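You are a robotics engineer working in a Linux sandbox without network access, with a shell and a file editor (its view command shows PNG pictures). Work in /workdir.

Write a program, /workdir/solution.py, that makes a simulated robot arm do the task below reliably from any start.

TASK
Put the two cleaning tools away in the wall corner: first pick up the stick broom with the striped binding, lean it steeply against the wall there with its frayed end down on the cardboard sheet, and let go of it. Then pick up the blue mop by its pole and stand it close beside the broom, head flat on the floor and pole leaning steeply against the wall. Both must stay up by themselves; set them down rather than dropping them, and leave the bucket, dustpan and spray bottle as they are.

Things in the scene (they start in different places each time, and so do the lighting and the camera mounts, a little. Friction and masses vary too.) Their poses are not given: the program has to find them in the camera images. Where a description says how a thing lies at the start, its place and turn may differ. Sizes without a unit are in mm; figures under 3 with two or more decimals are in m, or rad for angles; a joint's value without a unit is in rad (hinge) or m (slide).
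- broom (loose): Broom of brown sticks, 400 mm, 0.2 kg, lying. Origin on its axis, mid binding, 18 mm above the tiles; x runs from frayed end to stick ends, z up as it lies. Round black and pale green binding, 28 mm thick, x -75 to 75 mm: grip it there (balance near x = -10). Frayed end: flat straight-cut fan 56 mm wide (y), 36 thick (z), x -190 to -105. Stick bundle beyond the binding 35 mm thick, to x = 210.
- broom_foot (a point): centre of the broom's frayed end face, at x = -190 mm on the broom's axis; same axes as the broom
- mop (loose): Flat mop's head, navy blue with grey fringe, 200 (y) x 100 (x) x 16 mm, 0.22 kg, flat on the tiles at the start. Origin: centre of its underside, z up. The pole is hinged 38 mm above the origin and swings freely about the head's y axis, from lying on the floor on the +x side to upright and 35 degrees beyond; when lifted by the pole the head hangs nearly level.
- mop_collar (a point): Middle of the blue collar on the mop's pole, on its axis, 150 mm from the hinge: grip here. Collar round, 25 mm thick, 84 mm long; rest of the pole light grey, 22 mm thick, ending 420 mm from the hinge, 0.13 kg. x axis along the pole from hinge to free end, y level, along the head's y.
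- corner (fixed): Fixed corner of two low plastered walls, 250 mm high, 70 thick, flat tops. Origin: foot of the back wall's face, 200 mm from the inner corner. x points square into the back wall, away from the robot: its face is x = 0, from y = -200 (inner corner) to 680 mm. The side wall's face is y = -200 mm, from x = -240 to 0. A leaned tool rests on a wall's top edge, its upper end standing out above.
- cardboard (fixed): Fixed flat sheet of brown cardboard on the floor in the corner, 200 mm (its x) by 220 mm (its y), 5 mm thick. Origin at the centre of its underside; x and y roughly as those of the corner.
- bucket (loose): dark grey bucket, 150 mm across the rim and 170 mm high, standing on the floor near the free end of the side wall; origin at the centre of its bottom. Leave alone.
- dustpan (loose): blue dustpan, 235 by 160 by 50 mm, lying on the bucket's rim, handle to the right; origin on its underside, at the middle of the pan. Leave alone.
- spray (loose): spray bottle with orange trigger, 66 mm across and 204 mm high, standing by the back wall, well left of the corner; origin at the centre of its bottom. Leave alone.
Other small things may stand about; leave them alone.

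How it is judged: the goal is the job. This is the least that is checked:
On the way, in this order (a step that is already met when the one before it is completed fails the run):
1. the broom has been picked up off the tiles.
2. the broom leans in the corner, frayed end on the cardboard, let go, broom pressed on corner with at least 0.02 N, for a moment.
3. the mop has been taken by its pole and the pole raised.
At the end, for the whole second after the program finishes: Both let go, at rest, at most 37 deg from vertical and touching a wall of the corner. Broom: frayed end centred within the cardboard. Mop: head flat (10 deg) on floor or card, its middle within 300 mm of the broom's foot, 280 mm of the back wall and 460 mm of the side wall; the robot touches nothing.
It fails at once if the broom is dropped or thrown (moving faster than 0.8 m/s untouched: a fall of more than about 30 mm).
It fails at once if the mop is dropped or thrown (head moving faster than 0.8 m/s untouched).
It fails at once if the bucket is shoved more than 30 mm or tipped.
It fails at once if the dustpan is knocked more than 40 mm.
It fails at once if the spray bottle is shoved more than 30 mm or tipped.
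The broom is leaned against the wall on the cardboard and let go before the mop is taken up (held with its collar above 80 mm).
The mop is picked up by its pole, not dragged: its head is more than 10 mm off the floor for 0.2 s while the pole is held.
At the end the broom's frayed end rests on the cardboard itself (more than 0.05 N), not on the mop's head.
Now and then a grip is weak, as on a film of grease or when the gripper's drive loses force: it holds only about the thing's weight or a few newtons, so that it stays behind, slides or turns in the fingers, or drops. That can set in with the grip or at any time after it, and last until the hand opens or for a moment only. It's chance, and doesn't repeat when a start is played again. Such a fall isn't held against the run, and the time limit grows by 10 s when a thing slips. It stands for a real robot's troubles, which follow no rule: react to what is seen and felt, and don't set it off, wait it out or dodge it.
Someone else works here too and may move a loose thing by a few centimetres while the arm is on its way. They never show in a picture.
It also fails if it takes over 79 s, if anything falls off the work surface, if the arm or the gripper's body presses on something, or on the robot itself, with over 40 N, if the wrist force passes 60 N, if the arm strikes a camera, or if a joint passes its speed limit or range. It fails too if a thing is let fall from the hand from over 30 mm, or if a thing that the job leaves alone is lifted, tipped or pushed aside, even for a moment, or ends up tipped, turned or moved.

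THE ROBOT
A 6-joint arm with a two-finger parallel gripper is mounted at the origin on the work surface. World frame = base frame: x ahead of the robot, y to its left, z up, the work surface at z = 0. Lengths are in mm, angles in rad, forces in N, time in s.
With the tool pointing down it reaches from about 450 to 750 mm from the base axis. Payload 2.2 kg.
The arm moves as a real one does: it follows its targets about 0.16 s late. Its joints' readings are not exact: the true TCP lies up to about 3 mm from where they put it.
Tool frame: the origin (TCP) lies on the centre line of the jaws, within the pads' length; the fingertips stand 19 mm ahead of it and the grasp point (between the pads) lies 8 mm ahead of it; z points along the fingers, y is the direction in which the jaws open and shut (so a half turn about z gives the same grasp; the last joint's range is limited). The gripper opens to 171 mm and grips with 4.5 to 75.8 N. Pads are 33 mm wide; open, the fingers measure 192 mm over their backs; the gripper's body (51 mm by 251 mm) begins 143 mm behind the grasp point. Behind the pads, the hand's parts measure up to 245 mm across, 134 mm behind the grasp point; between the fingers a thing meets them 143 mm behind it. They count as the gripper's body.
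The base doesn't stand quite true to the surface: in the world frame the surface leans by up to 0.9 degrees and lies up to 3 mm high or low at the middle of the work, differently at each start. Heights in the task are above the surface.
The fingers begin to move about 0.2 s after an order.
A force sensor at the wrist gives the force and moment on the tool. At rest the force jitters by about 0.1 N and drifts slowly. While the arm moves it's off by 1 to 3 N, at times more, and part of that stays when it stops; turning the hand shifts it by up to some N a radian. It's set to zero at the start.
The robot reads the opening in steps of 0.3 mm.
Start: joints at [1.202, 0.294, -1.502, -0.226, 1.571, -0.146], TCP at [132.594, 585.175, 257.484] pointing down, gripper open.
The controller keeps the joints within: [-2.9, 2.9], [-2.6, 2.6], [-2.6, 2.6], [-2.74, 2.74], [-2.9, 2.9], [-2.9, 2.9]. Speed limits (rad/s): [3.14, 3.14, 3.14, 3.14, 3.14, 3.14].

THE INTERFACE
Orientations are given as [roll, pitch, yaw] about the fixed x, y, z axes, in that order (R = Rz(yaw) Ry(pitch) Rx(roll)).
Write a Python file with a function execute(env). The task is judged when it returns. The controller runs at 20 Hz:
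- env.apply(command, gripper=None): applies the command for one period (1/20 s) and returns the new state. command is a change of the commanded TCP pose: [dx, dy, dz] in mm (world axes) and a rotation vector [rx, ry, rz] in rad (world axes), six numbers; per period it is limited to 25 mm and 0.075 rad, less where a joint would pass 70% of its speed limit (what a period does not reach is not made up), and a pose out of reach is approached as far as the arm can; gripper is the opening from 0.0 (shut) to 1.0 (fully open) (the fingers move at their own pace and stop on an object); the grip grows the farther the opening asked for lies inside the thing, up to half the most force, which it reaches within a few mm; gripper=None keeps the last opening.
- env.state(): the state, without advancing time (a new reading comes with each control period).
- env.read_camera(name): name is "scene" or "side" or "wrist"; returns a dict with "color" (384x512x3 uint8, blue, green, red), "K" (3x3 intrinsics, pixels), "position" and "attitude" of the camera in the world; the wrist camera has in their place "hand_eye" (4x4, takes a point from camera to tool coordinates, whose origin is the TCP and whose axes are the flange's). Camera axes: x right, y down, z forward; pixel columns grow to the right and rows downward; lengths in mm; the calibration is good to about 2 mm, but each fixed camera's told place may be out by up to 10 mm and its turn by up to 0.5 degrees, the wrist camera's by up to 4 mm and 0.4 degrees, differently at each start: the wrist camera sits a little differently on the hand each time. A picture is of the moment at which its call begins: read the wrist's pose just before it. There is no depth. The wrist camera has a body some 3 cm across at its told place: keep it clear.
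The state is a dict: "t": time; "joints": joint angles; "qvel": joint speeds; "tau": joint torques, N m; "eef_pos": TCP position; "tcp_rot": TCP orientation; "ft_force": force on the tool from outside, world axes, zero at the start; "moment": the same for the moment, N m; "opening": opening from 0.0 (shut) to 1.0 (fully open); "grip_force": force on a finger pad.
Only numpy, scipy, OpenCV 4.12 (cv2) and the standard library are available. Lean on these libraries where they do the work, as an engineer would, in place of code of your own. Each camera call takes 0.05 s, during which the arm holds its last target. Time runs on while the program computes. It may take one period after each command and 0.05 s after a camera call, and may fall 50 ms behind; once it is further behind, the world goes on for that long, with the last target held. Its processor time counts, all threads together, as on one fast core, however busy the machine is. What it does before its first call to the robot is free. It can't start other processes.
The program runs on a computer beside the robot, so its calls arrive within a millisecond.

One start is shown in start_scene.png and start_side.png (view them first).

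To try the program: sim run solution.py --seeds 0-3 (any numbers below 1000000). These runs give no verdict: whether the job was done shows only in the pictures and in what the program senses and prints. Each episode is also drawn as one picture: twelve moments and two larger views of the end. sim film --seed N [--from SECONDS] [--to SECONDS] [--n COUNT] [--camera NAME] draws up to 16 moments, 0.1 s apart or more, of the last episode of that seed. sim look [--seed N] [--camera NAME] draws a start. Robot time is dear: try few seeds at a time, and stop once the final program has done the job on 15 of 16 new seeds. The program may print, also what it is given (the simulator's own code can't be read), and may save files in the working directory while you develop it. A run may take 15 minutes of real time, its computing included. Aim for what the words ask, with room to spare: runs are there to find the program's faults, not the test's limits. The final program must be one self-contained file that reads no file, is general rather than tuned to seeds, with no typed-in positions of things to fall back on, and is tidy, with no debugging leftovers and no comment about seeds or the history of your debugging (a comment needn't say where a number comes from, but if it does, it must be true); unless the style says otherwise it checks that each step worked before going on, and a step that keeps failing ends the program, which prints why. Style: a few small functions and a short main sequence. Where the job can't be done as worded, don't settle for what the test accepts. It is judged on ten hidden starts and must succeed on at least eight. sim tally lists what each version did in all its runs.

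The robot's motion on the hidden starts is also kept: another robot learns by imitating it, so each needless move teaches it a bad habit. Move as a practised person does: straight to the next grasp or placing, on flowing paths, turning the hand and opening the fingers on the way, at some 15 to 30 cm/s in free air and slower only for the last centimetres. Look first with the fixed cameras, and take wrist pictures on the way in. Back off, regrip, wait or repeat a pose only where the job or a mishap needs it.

View /workdir/start_scene.png

View /workdir/start_side.png

```bash
cd /workdir; ls -la; sim --help; sim run --help; sim look --help; sim film --help; nproc; python3 -c "import cv2,scipy,numpy;print(cv2.__version__,scipy.__version__,numpy.__version__)"; pip list 2>/dev/null
```

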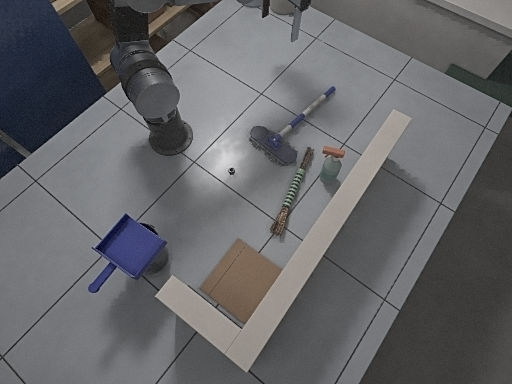

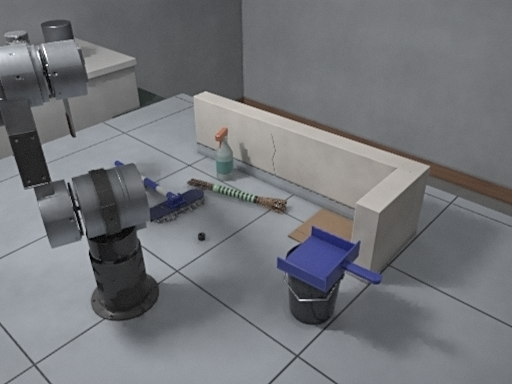

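```text
total 532
drwxr-xr-x  3 agent agent   4096 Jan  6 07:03 .
drwxr-xr-x 23 root  root    4096 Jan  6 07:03 ..
drwxr-xr-x  2 agent agent   4096 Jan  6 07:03 pics
-rw-r--r--  1 agent agent 273997 Jan  1  1970 start_scene.png
-rw-r--r--  1 agent agent 254413 Jan  1  1970 start_side.png
usage: sim [-h] {run,look,film,tally} ...

positional arguments:
  {run,look,film,tally}

options:
  -h, --help            show this help message and exit
usage: sim run [-h] [--seeds SEEDS] [--film] program

positional arguments:
  program

options:
  -h, --help     show this help message and exit
  --seeds SEEDS
  --film
usage: sim look [-h] [--seed SEED] [--camera CAMERA]

options:
  -h, --help       show this help message and exit
  --seed SEED
  --camera CAMERA
usage: sim film [-h] [--seed SEED] [--from START] [--to STOP] [--n N]
                [--camera CAMERA]

options:
  -h, --help       show this help message and exit
  --seed SEED
  --from START
  --to STOP
  --n N
  --camera CAMERA
4
4.12.0 1.16.1 2.3.5
```

```bash
cd /workdir; mkdir -p dev/d; sim tally; sim look --seed 1; ls pics
cat > dev/grab.py <<'E'
import numpy as np, pickle, os, time
def execute(env):
    s=env.state()
    d={'state':s}
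    for n in ('scene','side','wrist'):
        d[n]=env.read_camera(n)
    d['scene2']=env.read_camera('scene')
    k=len(os.listdir('/workdir/dev/d'))
    pickle.dump(d,open('/workdir/dev/d/%d_%d.pkl'%(k,time.time_ns()%100000),'wb'))
    print(s)
    for n in ('scene','side','wrist'):
        print(n,{a:b for a,b in d[n].items() if a!='color'})
E
sim run dev/grab.py --seeds 0-1; ls dev/d pics
```

```text
no runs yet
picture: /workdir/pics/look_1.png
look_1.png
seed 0: ran (1.5 s)
  peaks (forces smoothed over 0.04 s; joint_speed as a share of its limit): {'wrist_N': 0.1, 'joint_speed': 0.0}
  printed:
    {'t': 0.0, 'joints': array([ 1.20166534,  0.30222548, -1.50239709, -0.22042361,  1.57094473,
           -0.14630538]), 'qvel': array([-0.00178879, -0.00047195, -0.00142401, -0.00132229, -0.00288206,
           -0.00010389]), 'tau': array([-4.54383086e-02, -4.40084391e+01,  3.02767933e+01, -6.25895971e+00,
           -4.47324246e-02,  7.00916467e-03]), 'eef_pos': array([131.79398792, 583.17031531, 251.55412694]), 'tcp_rot': array([-3.13949183,  0.01323781,  1.34798363]), 'ft_force': array([0., 0., 0.]), 'moment': array([-3.84907940e-05, -5.41577768e-04,  3.27606024e-04]), 'grip_force': 0.0, 'opening': 0.9994458056236146}
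    scene {'K': array([[324.41044685,   0.        , 261.36623326],
           [  0.        , 324.41044685, 190.54814778],
           [  0.        ,   0.        ,   1.        ]]), 'position': array([ 744.1341926 , -405.86669723, 1205.19886955]), 'attitude': array([-2.7395352 , -0.00379274,  0.58554968])}
    side {'K': array([[479.89297374,   0.        , 254.22440346],
           [  0.        , 479.89297374, 191.0599863 ],
           [  0.        ,   0.        ,   1.        ]]), 'position': array([-442.79062466, -931.31788112,  936.48269299]), 'attitude': array([-2.13092933e+00,  1.69200309e-03, -8.14672541e-01])}
    wrist {'K': array([[269.33854393,   0.        , 253.96795535],
           [  0.        , 269.33854393, 184.97087898],
           [  0.        ,   0.        ,   1.        ]]), 'hand_eye': array([[-1.96017615e-04, -9.81542002e-01, -1.91246597e-01,
             6.80337040e+01],
           [ 9.99999977e-01, -2.08865533e-04,  4.70214042e-05,
             7.20032968e-01],
           [-8.60983056e-05, -1.91246583e-01,  9.81542020e-01,
            -2.19198855e+02],
           [ 0.00000000e+00,  0.00000000e+00,  0.00000000e+00,
             1.00000000e+00]])}
seed 1: ran (1.5 s)
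  peaks (forces smoothed over 0.04 s; joint_speed as a share of its limit): {'wrist_N': 0.09, 'joint_speed': 0.0}
  printed:
    {'t': 0.0, 'joints': array([ 1.20182909,  0.29433929, -1.51246692, -0.2203811 ,  1.5709904 ,
           -0.14629888]), 'qvel': array([-0.00299687,  0.00025805, -0.00104381, -0.00028876,  0.00017816,
            0.00185519]), 'tau': array([-4.84010099e-01, -4.61016360e+01,  2.79502031e+01, -6.29701900e+00,
           -6.19110776e-02,  1.61755222e-02]), 'eef_pos': array([130.53542966, 580.22183724, 251.18802312]), 'tcp_rot': array([-3.13912215,  0.01543352,  1.34814551]), 'ft_force': array([0., 0., 0.]), 'moment': array([0.00627719, 0.00418455, 0.00236532]), 'grip_force': 0.0, 'opening': 0.9994458056236146}
    scene {'K': array([[324.41044685,   0.        , 261.36623326],
           [  0.        , 324.41044685, 190.54814778],
           [  0.        ,   0.        ,   1.        ]]), 'position': array([ 763.19414322, -417.3383738 , 1162.1259956 ]), 'attitude': array([-2.71079494,  0.0062239 ,  0.56419029])}
    side {'K': array([[479.89297374,   0.        , 254.22440346],
           [  0.        , 479.89297374, 191.0599863 ],
           [  0.        ,   0.        ,   1.        ]]), 'position': array([-431.74501901, -908.425591  ,  969.35141725]), 'attitude': array([-2.15668533,  0.0300871 , -0.83655899])}
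    wrist {'K': array([[269.33854393,   0.        , 253.96795535],
           [  0.        , 269.33854393, 184.97087898],
           [  0.        ,   0.        ,   1.        ]]), 'hand_eye': array([[-1.96017615e-04, -9.81542002e-01, -1.91246597e-01,
             6.80338576e+01],
           [ 9.99999977e-01, -2.08865533e-04,  4.70214042e-05,
             7.18988680e-01],
           [-8.60983056e-05, -1.91246583e-01,  9.81542020e-01,
            -2.19198048e+02],
           [ 0.00000000e+00,  0.00000000e+00,  0.00000000e+00,
             1.00000000e+00]])}
2 run
dev/d:
0_77405.pkl
1_45109.pkl

pics:
look_1.png
```

```bash
cd /workdir; rm dev/d/*; cat > dev/grab.py <<'E'
import numpy as np, pickle, os, time
def execute(env):
    s=env.state()
    d={'state':s}
    for n in ('scene','side','wrist'):
        d[n]=env.read_camera(n)
    pickle.dump(d,open('/workdir/dev/d/%d.pkl'%(abs(d['scene']['position'][0])*1000),'wb'))
    print(int(abs(d['scene']['position'][0])*1000))
E
sim run dev/grab.py --seeds 0-19 > dev/grab.log; python3 - <<'E'
import re,os
t=open('dev/grab.log').read()
for m in re.finditer(r'seed (\d+):.*?printed:\s+(\d+)',t,re.S):
    os.rename('dev/d/%s.pkl'%m[2],'dev/d/s%s.pkl'%m[1])
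import pickle,cv2,numpy as np
D=[pickle.load(open('dev/d/s%d.pkl'%i,'rb')) for i in range(20)]
for n in ('scene','side','wrist'):
    cv2.imwrite('dev/%s.png'%n,np.vstack([np.hstack([D[4*r+c][n]['color'] for c in range(4)]) for r in range(3)]))
E
ls dev/d
```

View /workdir/dev/scene.png

View /workdir/dev/side.png

View /workdir/dev/wrist.png

```text
s0.pkl
s1.pkl
s10.pkl
s11.pkl
s12.pkl
s13.pkl
s14.pkl
s15.pkl
s16.pkl
s17.pkl
s18.pkl
s19.pkl
s2.pkl
s3.pkl
s4.pkl
s5.pkl
s6.pkl
s7.pkl
s8.pkl
s9.pkl
```

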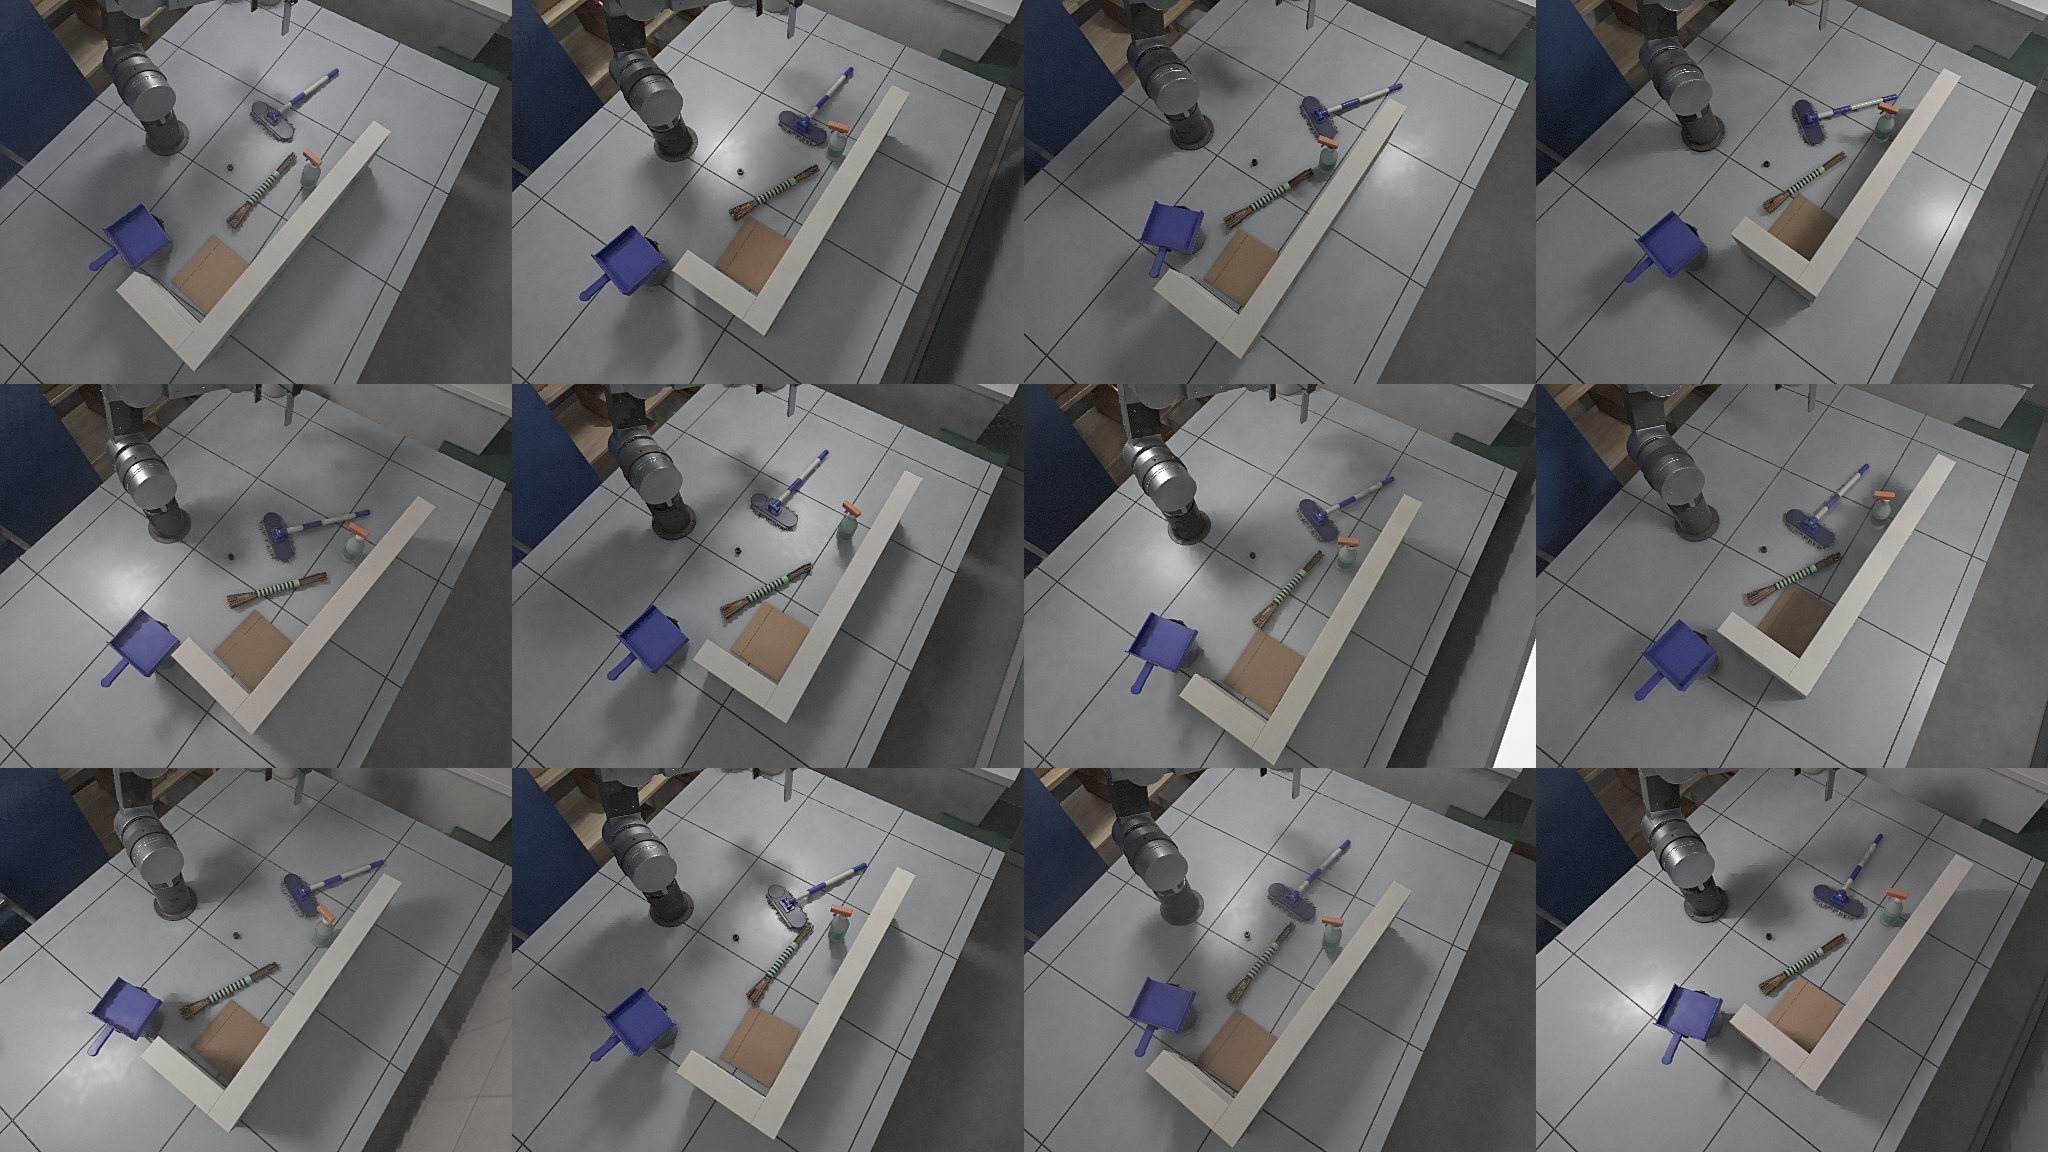

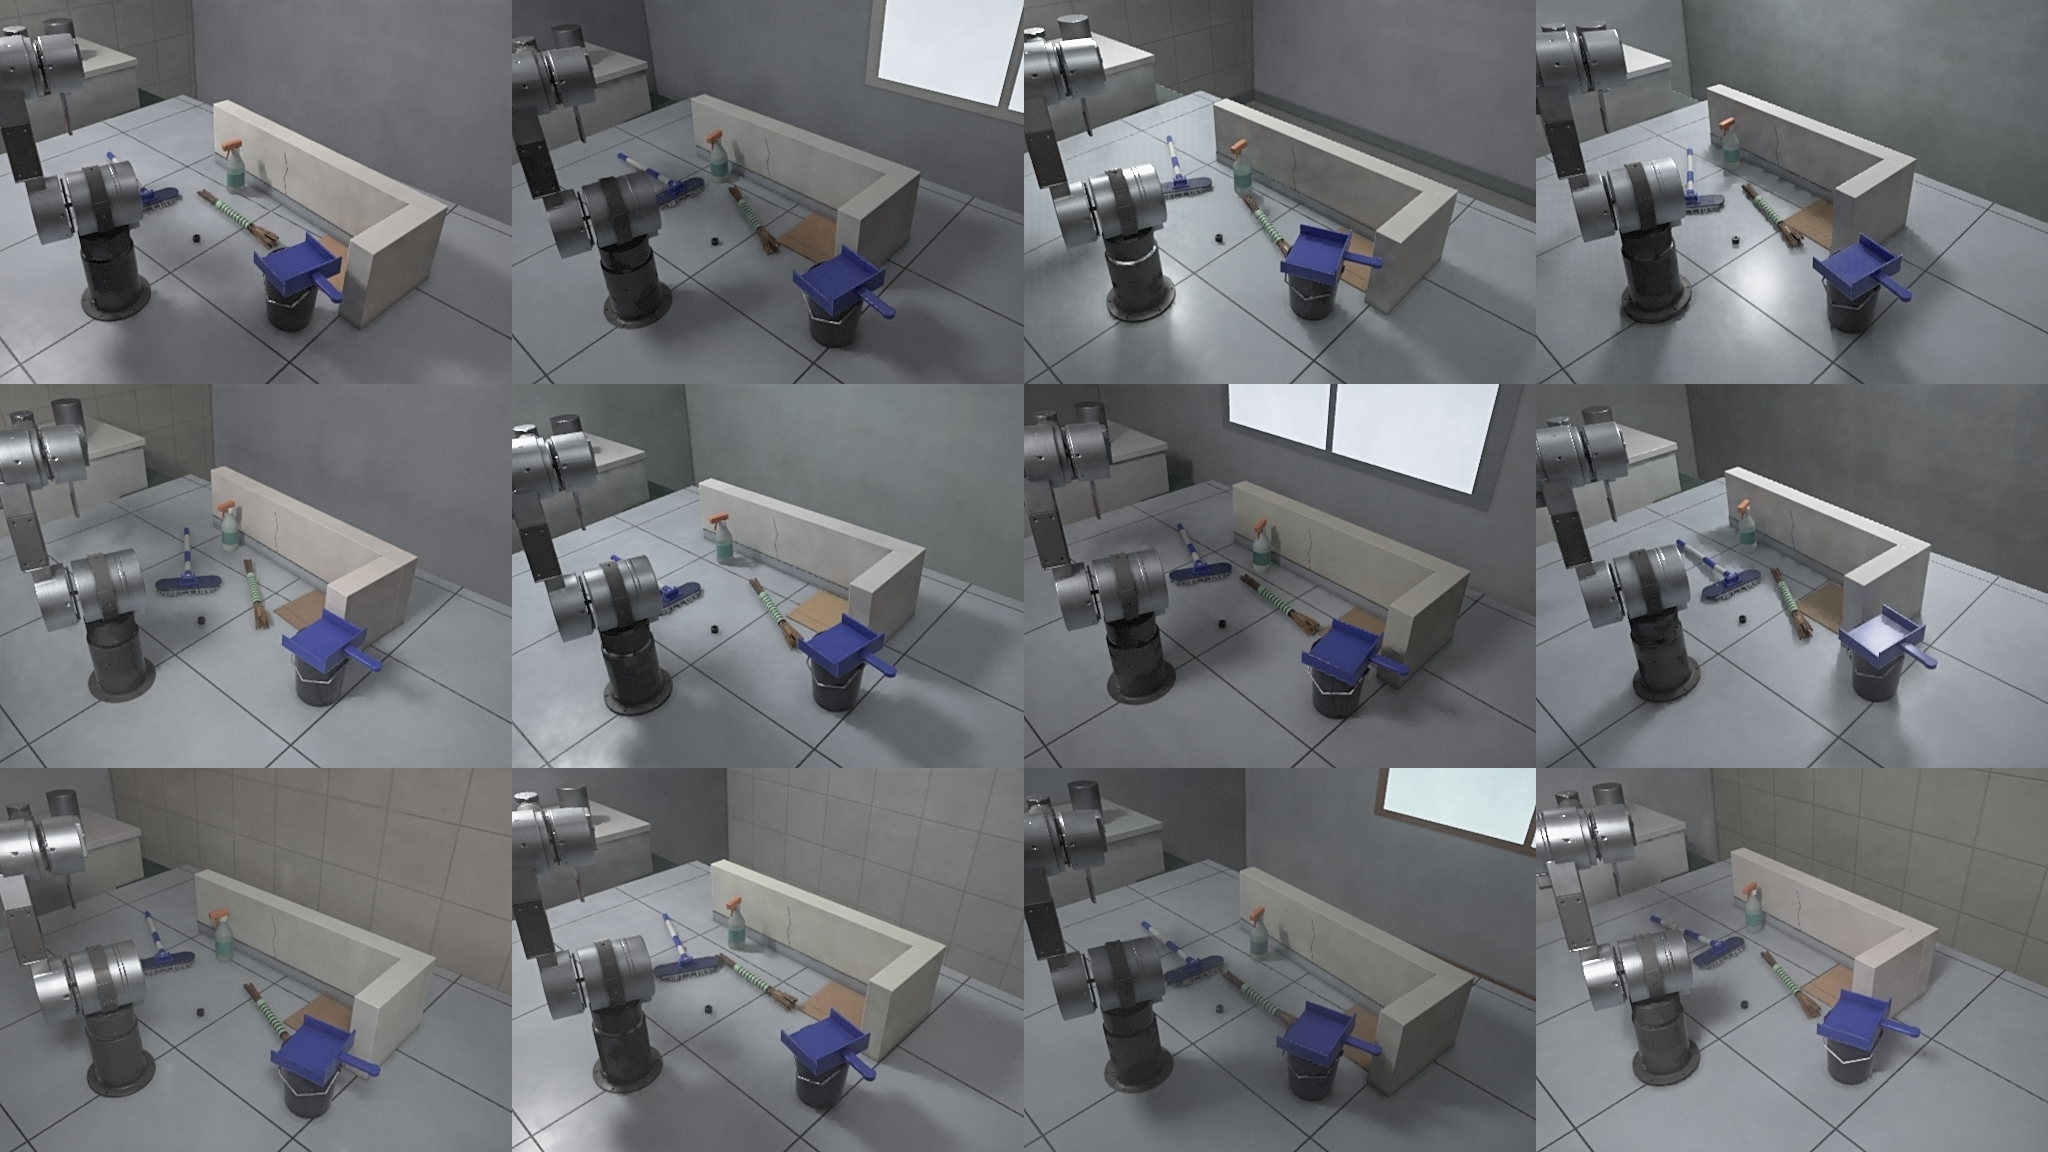

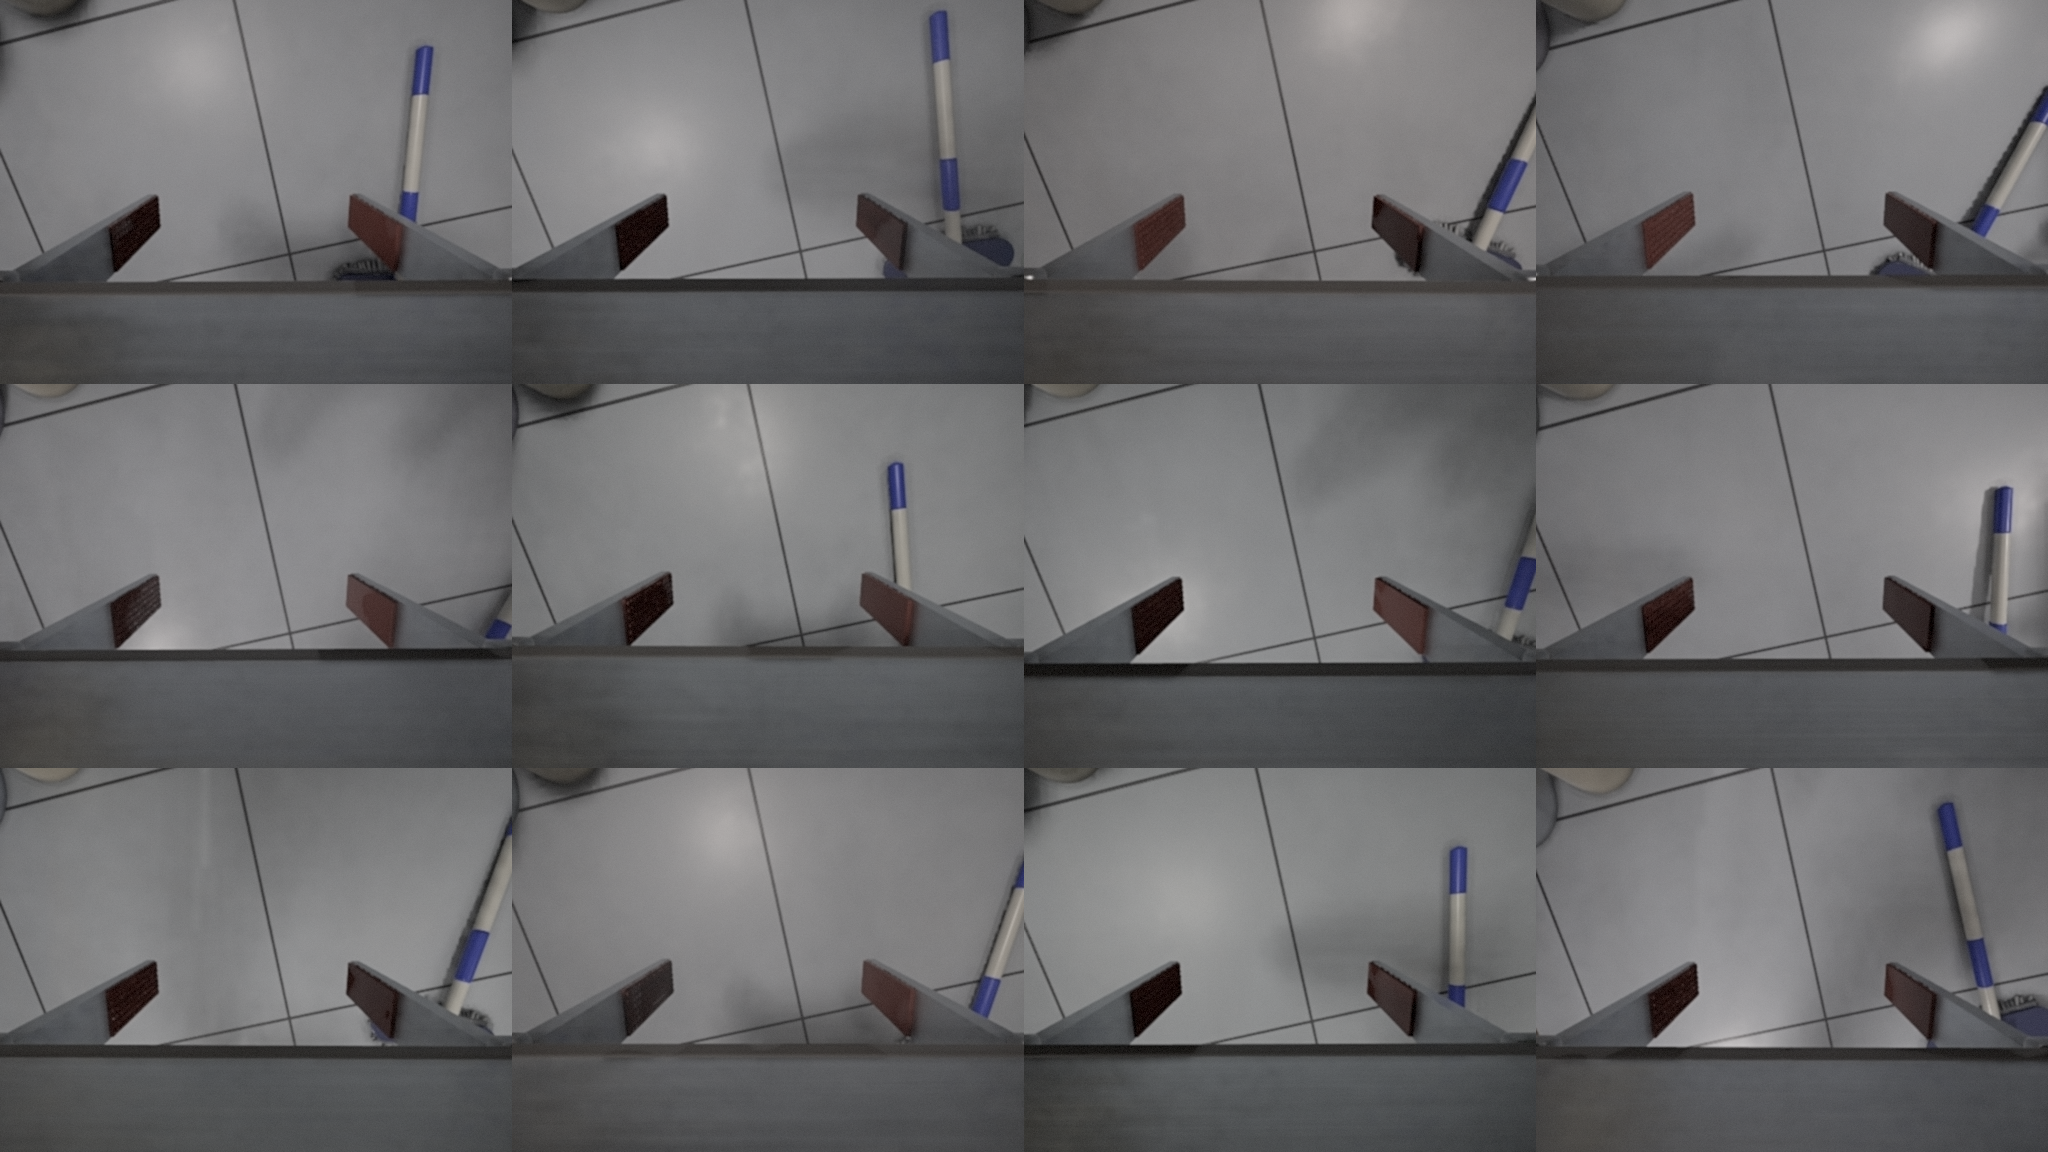

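```bash
cd /workdir; cat > dev/common.py <<'E'
import pickle,cv2,numpy as np
from scipy.spatial.transform import Rotation as Rot
D=[pickle.load(open('/workdir/dev/d/s%d.pkl'%i,'rb')) for i in range(20)]
def rect(c,z,x0=-100,x1=1000,y0=-600,y1=900,res=2):
    R=Rot.from_euler('xyz',c['attitude']).as_matrix()
    X,Y=np.meshgrid(np.arange(x1,x0,-res),np.arange(y1,y0,-res),indexing='ij')
    P=(np.stack([X,Y,X*0+z],-1)-c['position'])@R@c['K'].T
    uv=(P[...,:2]/P[...,2:]).astype('f4')
    im=cv2.remap(c['color'],uv[...,0],uv[...,1],cv2.INTER_CUBIC)
    for x in range(0,x1,100):
        for y in range(y0,y1,100):
            cv2.circle(im,(int((y1-y)/res),int((x1-x)/res)),2,(0,0,255) if x and y else (0,255,255),-1)
    return im
E
cd dev; python3 -c "
from common import *
cv2.imwrite('a.png',np.vstack([np.hstack([rect(D[i]['scene'],15),rect(D[i]['scene'],250),rect(D[i]['side'],250)]) for i in (0,3,6)]))
cv2.imwrite('b.png',np.vstack([cv2.resize(D[i][n]['color'][40:350,60:450],None,fx=3,fy=3,interpolation=cv2.INTER_CUBIC) for i,n in ((1,'scene'),(4,'side'))]))
"
```

View /workdir/dev/a.png

View /workdir/dev/b.png

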